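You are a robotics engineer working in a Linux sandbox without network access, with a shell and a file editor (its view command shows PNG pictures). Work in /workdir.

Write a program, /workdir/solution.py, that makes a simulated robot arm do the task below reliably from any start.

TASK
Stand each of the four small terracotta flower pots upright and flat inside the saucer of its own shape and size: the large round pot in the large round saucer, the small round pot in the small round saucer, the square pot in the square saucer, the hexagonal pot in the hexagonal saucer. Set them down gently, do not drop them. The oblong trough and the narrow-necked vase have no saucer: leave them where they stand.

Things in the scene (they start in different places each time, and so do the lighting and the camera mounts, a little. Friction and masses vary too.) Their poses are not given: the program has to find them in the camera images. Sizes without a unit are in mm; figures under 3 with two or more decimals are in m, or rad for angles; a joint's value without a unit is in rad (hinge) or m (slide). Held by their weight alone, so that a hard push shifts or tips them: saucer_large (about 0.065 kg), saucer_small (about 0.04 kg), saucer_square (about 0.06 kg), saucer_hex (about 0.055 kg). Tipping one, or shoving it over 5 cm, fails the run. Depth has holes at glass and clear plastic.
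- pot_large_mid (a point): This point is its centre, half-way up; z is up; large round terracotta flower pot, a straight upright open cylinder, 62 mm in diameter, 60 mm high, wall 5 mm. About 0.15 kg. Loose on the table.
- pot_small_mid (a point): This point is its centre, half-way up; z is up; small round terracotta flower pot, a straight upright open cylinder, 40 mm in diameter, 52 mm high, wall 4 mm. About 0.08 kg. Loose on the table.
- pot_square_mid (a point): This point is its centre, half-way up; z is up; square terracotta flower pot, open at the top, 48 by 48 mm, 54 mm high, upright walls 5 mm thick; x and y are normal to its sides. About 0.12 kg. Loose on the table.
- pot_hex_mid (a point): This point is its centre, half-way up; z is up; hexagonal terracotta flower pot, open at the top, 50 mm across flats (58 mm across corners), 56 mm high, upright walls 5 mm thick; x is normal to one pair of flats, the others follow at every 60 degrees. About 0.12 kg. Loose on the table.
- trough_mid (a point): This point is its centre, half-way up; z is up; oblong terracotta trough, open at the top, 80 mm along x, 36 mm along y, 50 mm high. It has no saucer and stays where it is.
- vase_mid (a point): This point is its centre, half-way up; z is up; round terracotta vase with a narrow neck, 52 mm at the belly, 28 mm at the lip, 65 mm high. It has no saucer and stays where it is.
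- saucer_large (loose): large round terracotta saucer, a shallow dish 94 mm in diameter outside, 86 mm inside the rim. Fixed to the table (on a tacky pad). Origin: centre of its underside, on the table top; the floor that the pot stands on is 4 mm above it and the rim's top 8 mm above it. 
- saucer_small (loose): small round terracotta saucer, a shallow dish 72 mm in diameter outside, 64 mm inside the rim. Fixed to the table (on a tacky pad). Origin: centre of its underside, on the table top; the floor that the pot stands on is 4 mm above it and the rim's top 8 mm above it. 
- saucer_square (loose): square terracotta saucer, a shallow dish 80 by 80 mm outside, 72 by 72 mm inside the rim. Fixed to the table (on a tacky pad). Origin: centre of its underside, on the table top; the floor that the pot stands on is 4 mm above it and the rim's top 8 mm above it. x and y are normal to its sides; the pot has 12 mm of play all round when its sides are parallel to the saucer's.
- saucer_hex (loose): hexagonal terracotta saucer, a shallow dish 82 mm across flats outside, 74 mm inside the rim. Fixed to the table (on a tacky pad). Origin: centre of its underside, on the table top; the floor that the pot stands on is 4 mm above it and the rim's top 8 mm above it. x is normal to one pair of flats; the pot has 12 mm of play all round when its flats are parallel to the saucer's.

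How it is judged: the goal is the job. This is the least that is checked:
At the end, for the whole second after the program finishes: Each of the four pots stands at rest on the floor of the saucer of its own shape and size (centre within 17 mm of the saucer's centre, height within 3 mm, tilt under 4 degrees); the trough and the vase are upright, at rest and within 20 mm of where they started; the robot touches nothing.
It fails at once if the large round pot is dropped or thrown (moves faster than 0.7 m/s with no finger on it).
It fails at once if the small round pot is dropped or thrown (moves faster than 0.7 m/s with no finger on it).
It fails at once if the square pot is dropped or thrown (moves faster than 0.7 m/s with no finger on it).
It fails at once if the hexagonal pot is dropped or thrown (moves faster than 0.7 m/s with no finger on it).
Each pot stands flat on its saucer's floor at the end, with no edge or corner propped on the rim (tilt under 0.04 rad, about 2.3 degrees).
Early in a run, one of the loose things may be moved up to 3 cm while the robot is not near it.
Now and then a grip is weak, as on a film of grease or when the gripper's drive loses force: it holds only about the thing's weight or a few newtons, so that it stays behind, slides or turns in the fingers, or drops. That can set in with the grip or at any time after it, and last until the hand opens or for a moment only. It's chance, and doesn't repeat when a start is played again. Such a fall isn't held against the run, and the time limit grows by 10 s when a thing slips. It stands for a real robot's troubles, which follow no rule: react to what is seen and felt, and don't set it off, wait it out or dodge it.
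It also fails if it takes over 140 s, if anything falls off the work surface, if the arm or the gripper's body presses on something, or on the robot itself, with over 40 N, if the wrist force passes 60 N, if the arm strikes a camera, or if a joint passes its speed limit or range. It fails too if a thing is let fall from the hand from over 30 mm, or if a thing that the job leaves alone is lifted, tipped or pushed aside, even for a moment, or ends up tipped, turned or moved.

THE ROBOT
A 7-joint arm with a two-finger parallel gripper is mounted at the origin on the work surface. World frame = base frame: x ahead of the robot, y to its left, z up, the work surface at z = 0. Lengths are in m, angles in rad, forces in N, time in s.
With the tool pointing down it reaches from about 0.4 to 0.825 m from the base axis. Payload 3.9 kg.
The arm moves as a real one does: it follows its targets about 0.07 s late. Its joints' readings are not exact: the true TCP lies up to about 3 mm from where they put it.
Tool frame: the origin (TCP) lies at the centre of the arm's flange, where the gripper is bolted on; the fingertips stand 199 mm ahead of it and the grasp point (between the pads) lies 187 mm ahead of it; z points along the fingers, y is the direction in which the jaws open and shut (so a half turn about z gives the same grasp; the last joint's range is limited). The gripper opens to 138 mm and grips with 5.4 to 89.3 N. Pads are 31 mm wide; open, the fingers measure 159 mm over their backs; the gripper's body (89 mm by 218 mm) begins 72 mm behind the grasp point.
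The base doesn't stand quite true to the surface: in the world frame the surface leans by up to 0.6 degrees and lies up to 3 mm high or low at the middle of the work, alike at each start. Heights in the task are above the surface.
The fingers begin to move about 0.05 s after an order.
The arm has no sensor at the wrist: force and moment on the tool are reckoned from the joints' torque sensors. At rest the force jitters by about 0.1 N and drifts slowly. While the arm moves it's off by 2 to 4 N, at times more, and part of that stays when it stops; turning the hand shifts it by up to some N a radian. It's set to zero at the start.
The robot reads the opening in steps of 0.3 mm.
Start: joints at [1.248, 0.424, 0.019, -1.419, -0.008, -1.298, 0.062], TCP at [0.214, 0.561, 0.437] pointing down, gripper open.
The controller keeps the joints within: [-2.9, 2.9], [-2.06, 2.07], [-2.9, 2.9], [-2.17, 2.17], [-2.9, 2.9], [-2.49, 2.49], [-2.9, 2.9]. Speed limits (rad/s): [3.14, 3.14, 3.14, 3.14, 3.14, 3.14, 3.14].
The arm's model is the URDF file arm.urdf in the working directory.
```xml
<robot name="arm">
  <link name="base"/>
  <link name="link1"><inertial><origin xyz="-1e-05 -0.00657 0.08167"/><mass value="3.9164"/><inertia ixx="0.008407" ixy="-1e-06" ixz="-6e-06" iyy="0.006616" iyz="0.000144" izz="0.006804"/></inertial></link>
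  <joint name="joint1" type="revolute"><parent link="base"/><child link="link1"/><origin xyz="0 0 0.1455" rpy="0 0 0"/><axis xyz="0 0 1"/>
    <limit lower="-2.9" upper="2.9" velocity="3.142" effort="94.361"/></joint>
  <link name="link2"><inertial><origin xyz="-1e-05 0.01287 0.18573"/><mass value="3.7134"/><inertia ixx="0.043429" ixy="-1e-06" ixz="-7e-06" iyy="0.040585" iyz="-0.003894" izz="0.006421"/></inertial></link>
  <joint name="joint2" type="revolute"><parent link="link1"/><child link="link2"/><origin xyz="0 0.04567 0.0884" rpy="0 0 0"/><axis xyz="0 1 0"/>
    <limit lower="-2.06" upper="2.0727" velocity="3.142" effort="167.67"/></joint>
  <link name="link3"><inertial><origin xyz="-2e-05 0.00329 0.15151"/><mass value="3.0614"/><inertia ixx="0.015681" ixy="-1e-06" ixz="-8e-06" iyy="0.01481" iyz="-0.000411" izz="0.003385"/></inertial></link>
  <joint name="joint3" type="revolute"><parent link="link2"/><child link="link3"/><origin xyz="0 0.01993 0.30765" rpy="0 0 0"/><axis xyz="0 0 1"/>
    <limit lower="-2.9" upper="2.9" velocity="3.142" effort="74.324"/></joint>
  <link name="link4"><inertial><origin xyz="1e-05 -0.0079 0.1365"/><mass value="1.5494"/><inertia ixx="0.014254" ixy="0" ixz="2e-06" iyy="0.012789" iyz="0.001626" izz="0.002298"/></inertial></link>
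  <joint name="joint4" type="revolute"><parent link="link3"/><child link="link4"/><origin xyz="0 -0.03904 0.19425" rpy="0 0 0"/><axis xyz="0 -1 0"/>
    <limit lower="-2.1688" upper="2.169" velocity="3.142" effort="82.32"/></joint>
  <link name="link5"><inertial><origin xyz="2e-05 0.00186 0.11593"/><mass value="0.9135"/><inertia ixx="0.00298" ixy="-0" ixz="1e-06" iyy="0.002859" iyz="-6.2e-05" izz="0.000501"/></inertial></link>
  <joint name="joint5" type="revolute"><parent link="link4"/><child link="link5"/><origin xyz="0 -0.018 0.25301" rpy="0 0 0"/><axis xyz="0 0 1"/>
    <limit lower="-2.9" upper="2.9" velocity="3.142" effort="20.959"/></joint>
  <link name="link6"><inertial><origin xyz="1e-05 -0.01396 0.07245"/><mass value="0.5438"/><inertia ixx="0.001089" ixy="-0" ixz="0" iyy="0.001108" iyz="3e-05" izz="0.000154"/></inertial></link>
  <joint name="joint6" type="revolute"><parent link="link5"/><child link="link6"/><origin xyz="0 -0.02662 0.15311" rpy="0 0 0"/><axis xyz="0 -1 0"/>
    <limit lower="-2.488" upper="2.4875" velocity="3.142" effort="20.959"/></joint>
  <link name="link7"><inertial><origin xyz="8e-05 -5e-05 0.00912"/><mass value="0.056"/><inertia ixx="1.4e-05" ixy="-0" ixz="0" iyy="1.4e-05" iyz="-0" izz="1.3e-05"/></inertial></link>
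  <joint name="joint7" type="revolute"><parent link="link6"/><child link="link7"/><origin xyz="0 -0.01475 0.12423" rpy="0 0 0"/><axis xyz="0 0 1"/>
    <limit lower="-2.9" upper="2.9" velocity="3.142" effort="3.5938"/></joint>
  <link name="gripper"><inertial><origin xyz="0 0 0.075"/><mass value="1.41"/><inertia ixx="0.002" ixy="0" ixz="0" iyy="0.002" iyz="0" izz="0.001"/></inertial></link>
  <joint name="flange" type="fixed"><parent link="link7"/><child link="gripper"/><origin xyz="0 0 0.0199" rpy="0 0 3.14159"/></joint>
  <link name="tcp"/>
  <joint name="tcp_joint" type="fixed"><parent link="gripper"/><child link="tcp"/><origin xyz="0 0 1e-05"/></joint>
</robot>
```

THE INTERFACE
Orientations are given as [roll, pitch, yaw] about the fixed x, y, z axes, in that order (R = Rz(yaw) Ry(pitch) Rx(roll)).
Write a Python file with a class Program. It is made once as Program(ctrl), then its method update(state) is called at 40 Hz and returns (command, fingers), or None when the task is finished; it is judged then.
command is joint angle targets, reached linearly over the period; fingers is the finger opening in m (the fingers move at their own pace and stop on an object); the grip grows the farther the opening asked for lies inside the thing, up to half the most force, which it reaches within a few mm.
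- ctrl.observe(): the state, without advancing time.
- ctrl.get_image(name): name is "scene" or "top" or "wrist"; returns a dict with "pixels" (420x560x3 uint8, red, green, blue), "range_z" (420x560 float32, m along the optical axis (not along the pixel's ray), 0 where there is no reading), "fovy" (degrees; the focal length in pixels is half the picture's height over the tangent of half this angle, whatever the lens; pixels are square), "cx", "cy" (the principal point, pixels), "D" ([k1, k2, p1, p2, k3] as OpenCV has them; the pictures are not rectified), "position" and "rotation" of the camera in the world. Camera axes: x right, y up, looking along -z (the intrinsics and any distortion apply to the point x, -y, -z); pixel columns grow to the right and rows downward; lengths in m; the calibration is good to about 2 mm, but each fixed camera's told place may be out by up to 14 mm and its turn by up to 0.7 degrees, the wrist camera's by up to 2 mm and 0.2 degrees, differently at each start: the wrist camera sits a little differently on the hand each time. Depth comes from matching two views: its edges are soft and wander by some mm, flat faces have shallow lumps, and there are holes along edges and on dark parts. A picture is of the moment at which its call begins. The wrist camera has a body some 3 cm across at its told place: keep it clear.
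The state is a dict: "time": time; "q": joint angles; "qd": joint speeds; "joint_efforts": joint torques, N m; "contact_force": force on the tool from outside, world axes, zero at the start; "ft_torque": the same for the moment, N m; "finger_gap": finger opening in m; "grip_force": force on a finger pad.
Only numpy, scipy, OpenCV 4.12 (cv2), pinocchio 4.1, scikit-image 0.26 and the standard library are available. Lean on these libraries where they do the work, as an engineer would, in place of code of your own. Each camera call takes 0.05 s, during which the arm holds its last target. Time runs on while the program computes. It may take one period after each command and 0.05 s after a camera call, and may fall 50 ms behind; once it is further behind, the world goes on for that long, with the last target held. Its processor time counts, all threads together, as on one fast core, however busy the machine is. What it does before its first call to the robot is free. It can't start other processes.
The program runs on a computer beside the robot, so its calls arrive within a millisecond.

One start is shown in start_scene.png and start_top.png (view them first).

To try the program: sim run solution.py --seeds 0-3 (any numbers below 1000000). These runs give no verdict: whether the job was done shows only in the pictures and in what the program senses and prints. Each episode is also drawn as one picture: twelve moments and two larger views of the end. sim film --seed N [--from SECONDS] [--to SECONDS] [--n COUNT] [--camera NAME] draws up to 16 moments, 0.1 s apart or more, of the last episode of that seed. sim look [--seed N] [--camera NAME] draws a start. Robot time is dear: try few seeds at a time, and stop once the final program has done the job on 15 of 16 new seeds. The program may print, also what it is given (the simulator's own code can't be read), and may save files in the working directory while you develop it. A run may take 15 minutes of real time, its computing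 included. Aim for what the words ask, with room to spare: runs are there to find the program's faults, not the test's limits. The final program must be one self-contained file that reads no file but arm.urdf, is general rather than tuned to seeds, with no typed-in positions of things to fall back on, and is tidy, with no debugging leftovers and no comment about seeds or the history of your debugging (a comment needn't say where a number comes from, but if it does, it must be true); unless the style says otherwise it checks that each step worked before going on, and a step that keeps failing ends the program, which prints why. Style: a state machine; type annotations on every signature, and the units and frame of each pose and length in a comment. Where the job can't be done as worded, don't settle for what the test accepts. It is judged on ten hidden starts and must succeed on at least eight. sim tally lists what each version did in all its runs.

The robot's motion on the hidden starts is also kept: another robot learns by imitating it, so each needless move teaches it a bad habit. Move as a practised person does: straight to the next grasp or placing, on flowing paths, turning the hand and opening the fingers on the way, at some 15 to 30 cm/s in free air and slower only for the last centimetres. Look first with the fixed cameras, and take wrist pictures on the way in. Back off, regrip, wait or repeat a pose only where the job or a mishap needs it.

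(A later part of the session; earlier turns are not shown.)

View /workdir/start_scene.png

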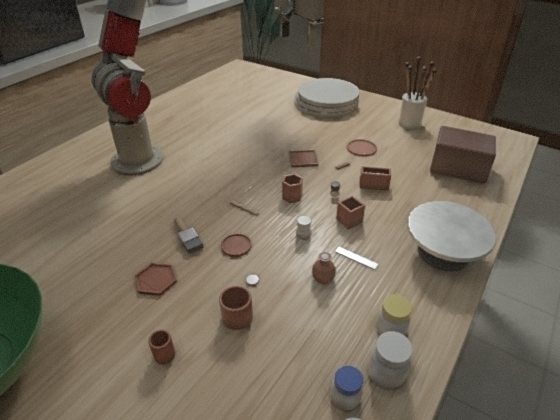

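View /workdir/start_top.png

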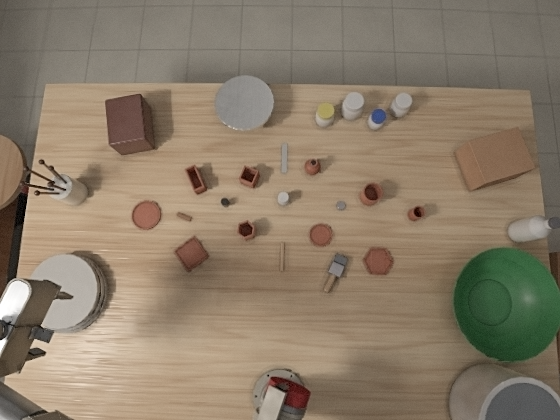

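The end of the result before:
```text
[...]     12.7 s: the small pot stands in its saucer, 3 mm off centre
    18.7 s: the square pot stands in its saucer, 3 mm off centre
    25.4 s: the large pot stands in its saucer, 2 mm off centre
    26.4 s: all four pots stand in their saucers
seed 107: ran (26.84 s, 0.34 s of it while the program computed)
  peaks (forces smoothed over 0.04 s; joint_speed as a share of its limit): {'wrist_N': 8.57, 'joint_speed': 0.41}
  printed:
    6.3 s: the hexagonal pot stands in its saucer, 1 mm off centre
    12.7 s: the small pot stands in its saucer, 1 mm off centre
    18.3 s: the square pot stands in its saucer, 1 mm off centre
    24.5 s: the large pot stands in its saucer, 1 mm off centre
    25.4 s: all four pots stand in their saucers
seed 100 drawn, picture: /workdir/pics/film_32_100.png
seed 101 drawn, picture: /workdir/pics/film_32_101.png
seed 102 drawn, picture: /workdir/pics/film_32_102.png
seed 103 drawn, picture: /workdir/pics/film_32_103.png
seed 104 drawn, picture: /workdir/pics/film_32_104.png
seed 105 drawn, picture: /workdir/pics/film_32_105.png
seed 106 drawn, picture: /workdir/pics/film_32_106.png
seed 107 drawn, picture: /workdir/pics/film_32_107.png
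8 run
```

```bash
cd /workdir; sim run solution.py --seeds 108-115 | grep -v drawn; sim tally; python3 - <<'E'
import cv2,glob,numpy as np
for name,r in (('a',range(100,108)),('b',range(108,116))):
    o=[]
    for s in r:
        im=cv2.imread(sorted(glob.glob(f'pics/film_*_{s}.png'))[-1])[675:]
        im=np.hstack([cv2.resize(im[:340,:600],(450,340*450//600)).repeat(1,0),]) if 0 else np.hstack([im[:340,110:530],cv2.resize(im[90:330,690:1110],(595,340),interpolation=cv2.INTER_CUBIC)])
        im=np.ascontiguousarray(im);cv2.putText(im,str(s),(5,330),0,.8,(255,255,255),2);o.append(im)
    cv2.imwrite(f'dev/{name}.png',np.vstack([np.hstack(o[i:i+2]) for i in range(0,8,2)]))
E
```

View /workdir/dev/a.png

View /workdir/dev/b.png

```text
seed 108: ran (27.61 s, 0.41 s of it while the program computed)
  peaks (forces smoothed over 0.04 s; joint_speed as a share of its limit): {'wrist_N': 9.41, 'joint_speed': 0.28}
  printed:
    6.7 s: the large pot stands in its saucer, 2 mm off centre
    12.2 s: the hexagonal pot stands in its saucer, 3 mm off centre
    19.1 s: the square pot stands in its saucer, 0 mm off centre
    25.2 s: the small pot stands in its saucer, 0 mm off centre
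    26.1 s: all four pots stand in their saucers
seed 109: ran (27.1 s, 0.33 s of it while the program computed)
  peaks (forces smoothed over 0.04 s; joint_speed as a share of its limit): {'wrist_N': 13.03, 'joint_speed': 0.3}
  printed:
    6.8 s: the small pot stands in its saucer, 2 mm off centre
    12.8 s: the large pot stands in its saucer, 1 mm off centre
    17.6 s: the square pot stands in its saucer, 4 mm off centre
    24.8 s: the hexagonal pot stands in its saucer, 3 mm off centre
    25.7 s: all four pots stand in their saucers
seed 110: ran (26.62 s, 0.47 s of it while the program computed)
  peaks (forces smoothed over 0.04 s; joint_speed as a share of its limit): {'wrist_N': 6.64, 'joint_speed': 0.34}
  printed:
    8.4 s: the square pot stands in its saucer, 2 mm off centre
    13.7 s: the small pot stands in its saucer, 3 mm off centre
    18.9 s: the hexagonal pot stands in its saucer, 1 mm off centre
    24.2 s: the large pot stands in its saucer, 1 mm off centre
    25.1 s: all four pots stand in their saucers
seed 111: ran (25.73 s, 0.46 s of it while the program computed)
  peaks (forces smoothed over 0.04 s; joint_speed as a share of its limit): {'wrist_N': 6.77, 'joint_speed': 0.32}
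  printed:
    6.3 s: the hexagonal pot stands in its saucer, 3 mm off centre
    11.5 s: the small pot stands in its saucer, 1 mm off centre
    18.6 s: the square pot stands in its saucer, 2 mm off centre
    23.4 s: the large pot stands in its saucer, 2 mm off centre
    24.3 s: all four pots stand in their saucers
seed 112: ran (26.6 s, 0.38 s of it while the program computed)
  peaks (forces smoothed over 0.04 s; joint_speed as a share of its limit): {'wrist_N': 6.98, 'joint_speed': 0.44}
  printed:
    6.3 s: the hexagonal pot stands in its saucer, 2 mm off centre
    11.1 s: the small pot stands in its saucer, 7 mm off centre
    19.0 s: the square pot stands in its saucer, 3 mm off centre
    24.2 s: the large pot stands in its saucer, 2 mm off centre
    25.1 s: all four pots stand in their saucers
seed 113: ran (26.68 s, 0.36 s of it while the program computed)
  peaks (forces smoothed over 0.04 s; joint_speed as a share of its limit): {'wrist_N': 6.16, 'joint_speed': 0.28}
  printed:
    6.2 s: the hexagonal pot stands in its saucer, 2 mm off centre
    12.5 s: the small pot stands in its saucer, 4 mm off centre
    17.9 s: the large pot stands in its saucer, 3 mm off centre
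    24.3 s: the square pot stands in its saucer, 1 mm off centre
    25.2 s: all four pots stand in their saucers
seed 114: ran (28.97 s, 0.57 s of it while the program computed)
  peaks (forces smoothed over 0.04 s; joint_speed as a share of its limit): {'wrist_N': 8.86, 'joint_speed': 0.3}
  printed:
    4.2 s: the small pot slipped out of the fingers
    10.7 s: the small pot stands in its saucer, 1 mm off centre
    15.3 s: the large pot stands in its saucer, 4 mm off centre
    21.1 s: the square pot stands in its saucer, 4 mm off centre
    26.6 s: the hexagonal pot stands in its saucer, 5 mm off centre
    27.6 s: all four pots stand in their saucers
seed 115: ran (26.79 s, 0.39 s of it while the program computed)
  peaks (forces smoothed over 0.04 s; joint_speed as a share of its limit): {'wrist_N': 6.76, 'joint_speed': 0.39}
  printed:
    8.8 s: the square pot stands in its saucer, 3 mm off centre
    13.6 s: the small pot stands in its saucer, 1 mm off centre
    19.2 s: the hexagonal pot stands in its saucer, 1 mm off centre
    24.4 s: the large pot stands in its saucer, 2 mm off centre
    25.3 s: all four pots stand in their saucers
8 run
version 1, dev/cap.py: 2 runs, on seeds 0-1; peak wrist force 0 N, highest fall 0 mm, largest shift of a thing to be left alone 0 mm
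version 2, dev/trial.py: 1 runs, on seeds 0; peak wrist force 9 N, highest fall 0 mm, largest shift of a thing to be left alone 0 mm
version 3, dev/trial.py: 2 runs, on seeds 1-2; peak wrist force 8 N, highest fall 0 mm, largest shift of a thing to be left alone 0 mm
version 4, dev/trial.py: 6 runs, on seeds 3-8; peak wrist force 10 N, highest fall 0 mm, largest shift of a thing to be left alone 0 mm
version 5, dev/trial_drop.py: 2 runs, on seeds 9-10; peak wrist force 7 N, highest fall 64 mm, largest shift of a thing to be left alone 0 mm
version 6, dev/trial_drop.py: 3 runs, on seeds 10-12; peak wrist force 15 N, highest fall 67 mm, largest shift of a thing to be left alone 1 mm
version 7, dev/trial.py: 6 runs, on seeds 13-18; peak wrist force 11 N, highest fall 0 mm, largest shift of a thing to be left alone 0 mm
version 8, dev/trial_drop.py: 2 runs, on seeds 11-12; peak wrist force 14 N, highest fall 64 mm, largest shift of a thing to be left alone 1 mm
version 9, solution.py as it stands: 16 runs, on seeds 100-115; peak wrist force 13 N, highest fall 0 mm, largest shift of a thing to be left alone 0 mm
```

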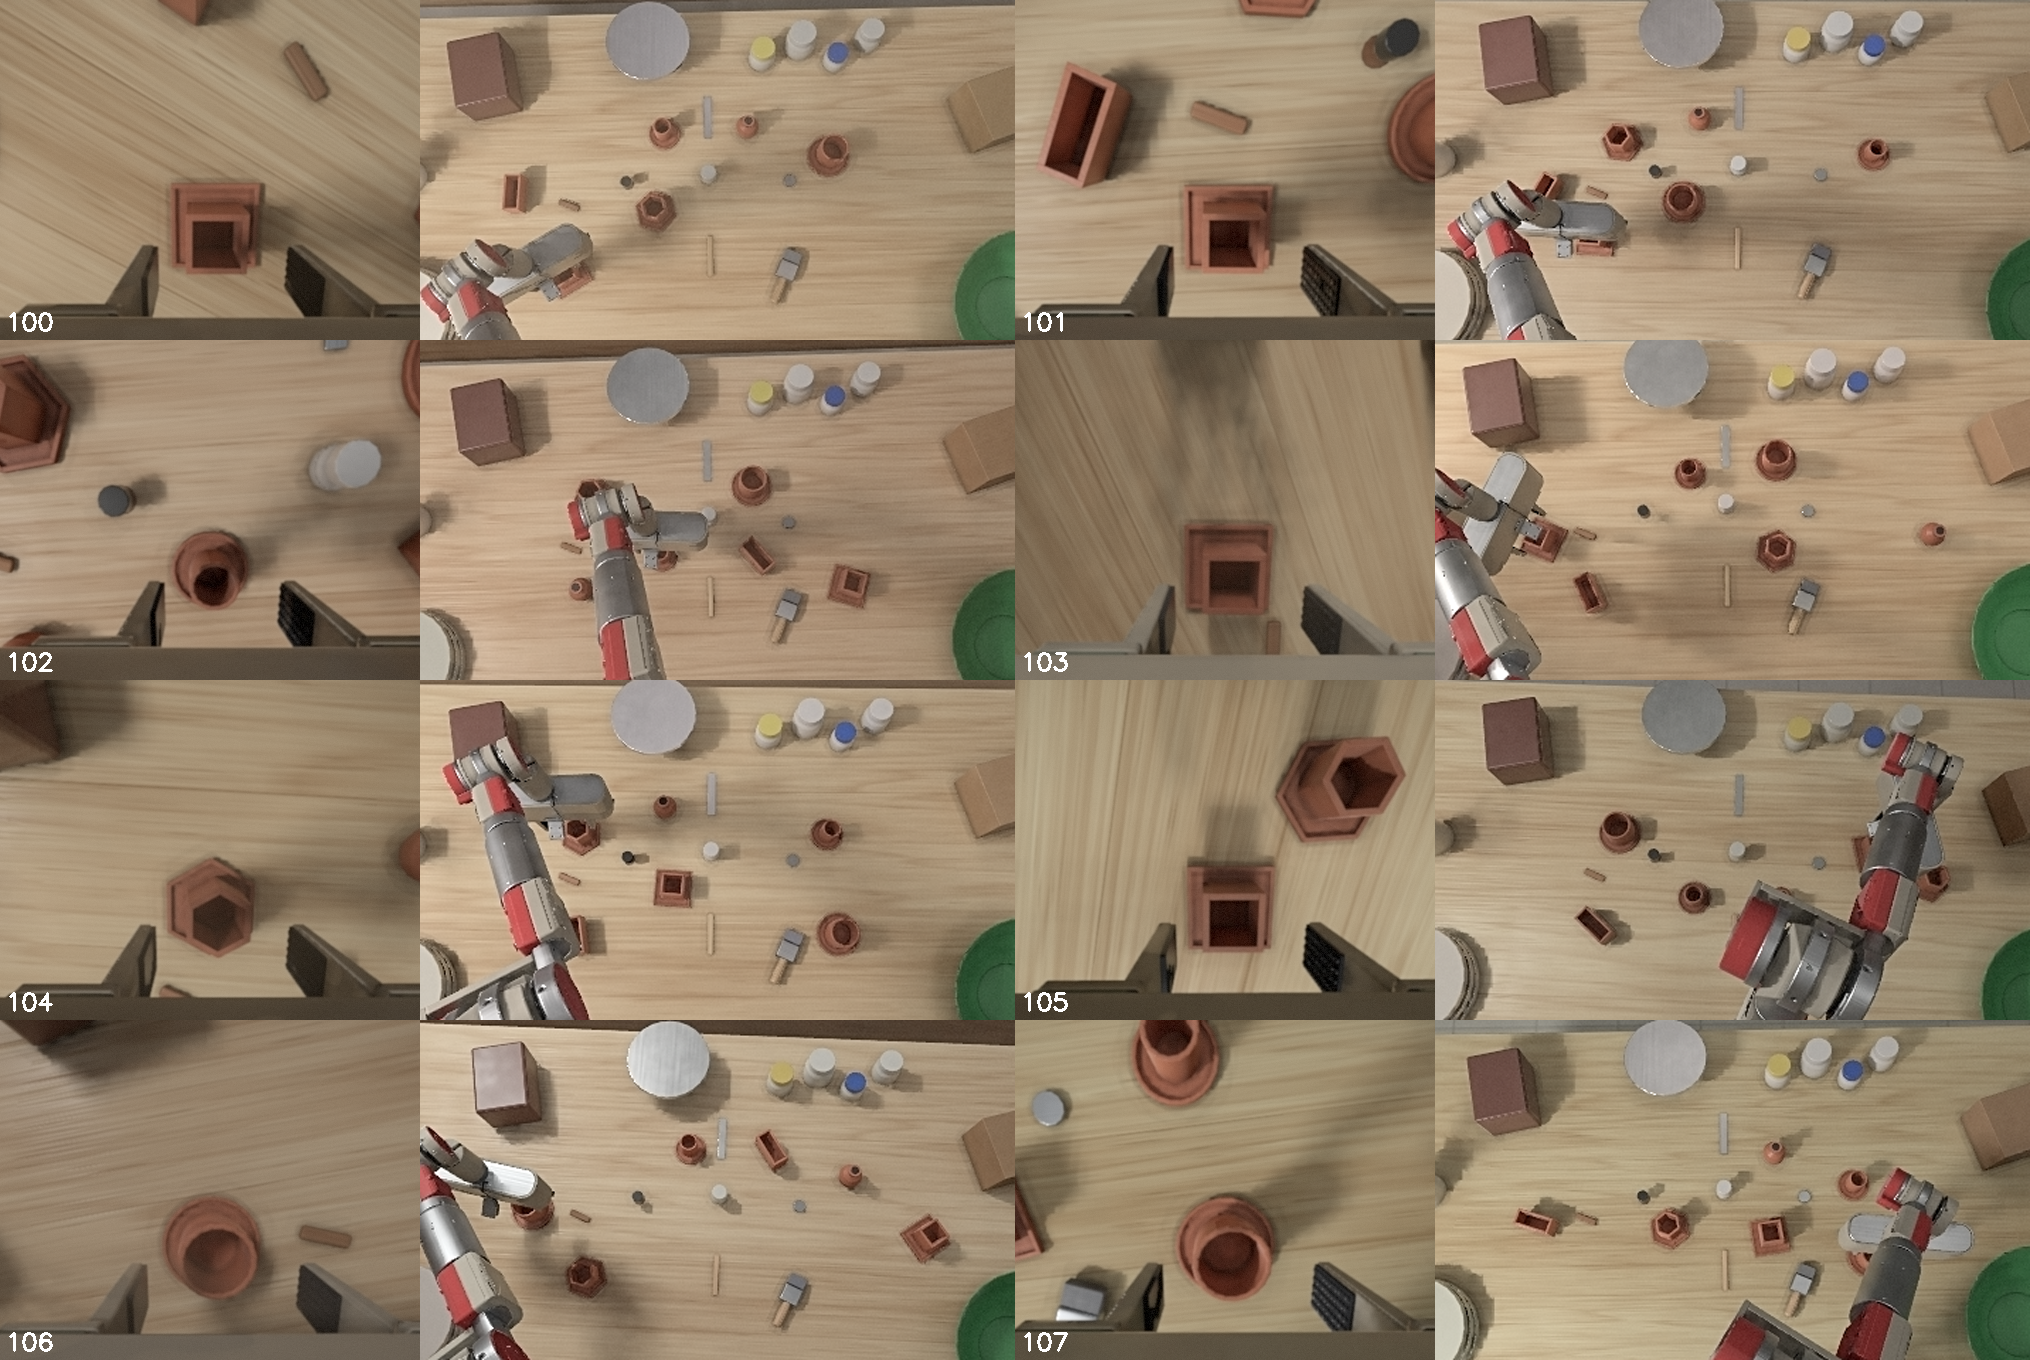

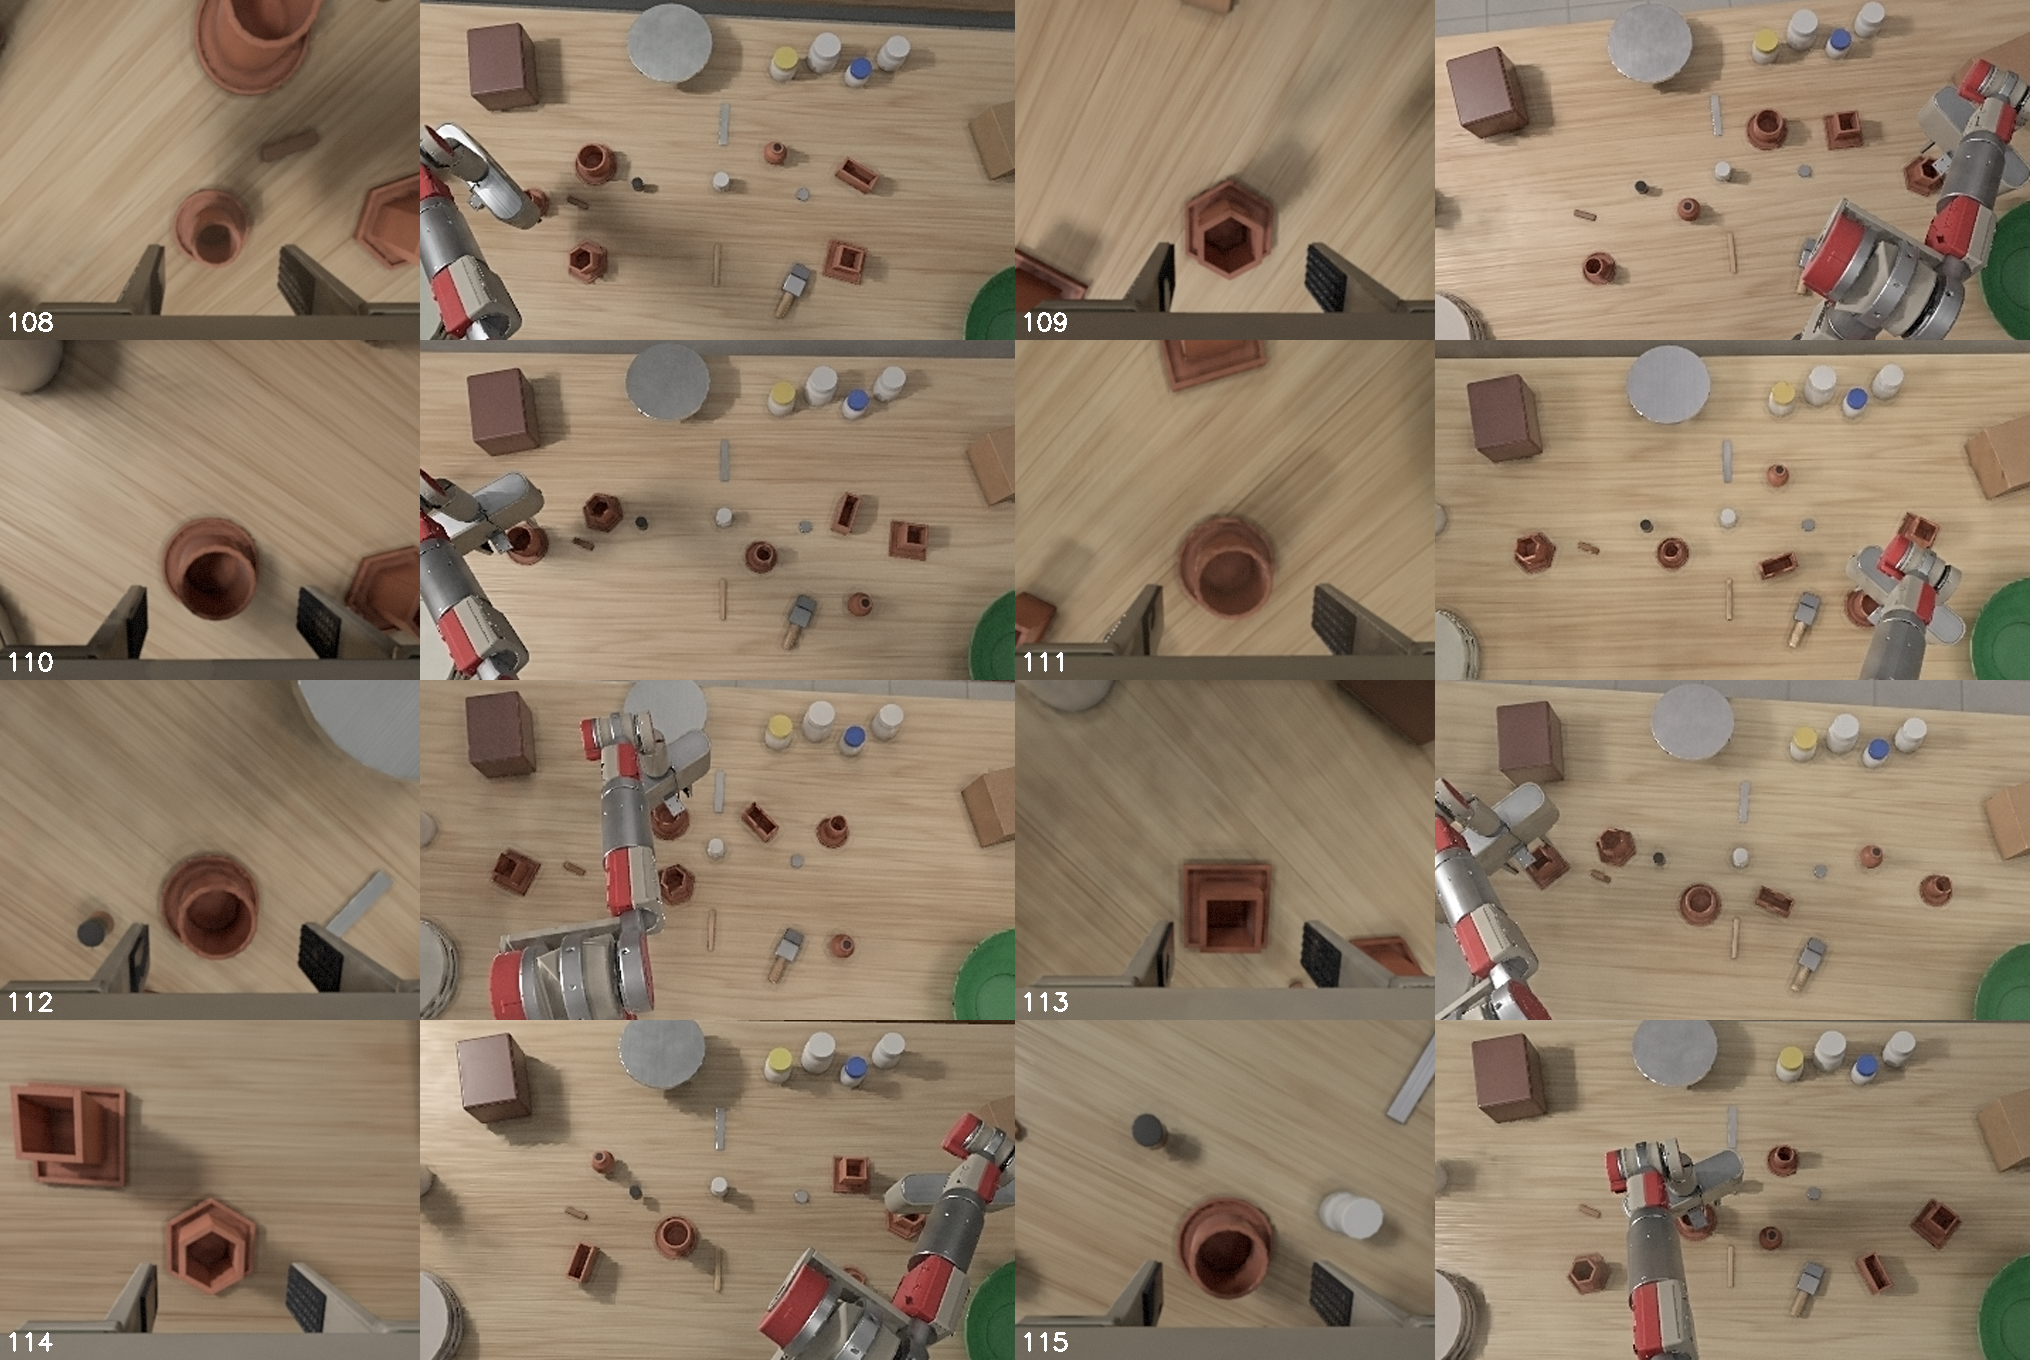

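```bash
cd /workdir; python3 - <<'E'
import ast,re
s=open('solution.py').read();t=ast.parse(s)
for f in ast.walk(t):
    if isinstance(f,ast.FunctionDef):
        if f.returns is None or any(a.annotation is None and a.arg!='self' for a in f.args.args): print('unannotated',f.name)
        if len(re.findall(r'\b'+f.name+r'\b',s))<2 and not f.name.startswith('__'): print('only defined',f.name)
    if isinstance(f,(ast.Import,ast.ImportFrom)):
        for a in f.names:
            if len(re.findall(r'\b'+(a.asname or a.name)+r'\b',s))<2: print('import',a.name)
E
grep -niE "seed|debug|open\(|print\(" solution.py; wc -l solution.py
```

```text
import annotations
only defined update
104:    def footprint(self) -> Array:
1087:        print(f"{self.state['time']:.1f} s: {text}")
1191 solution.py
```

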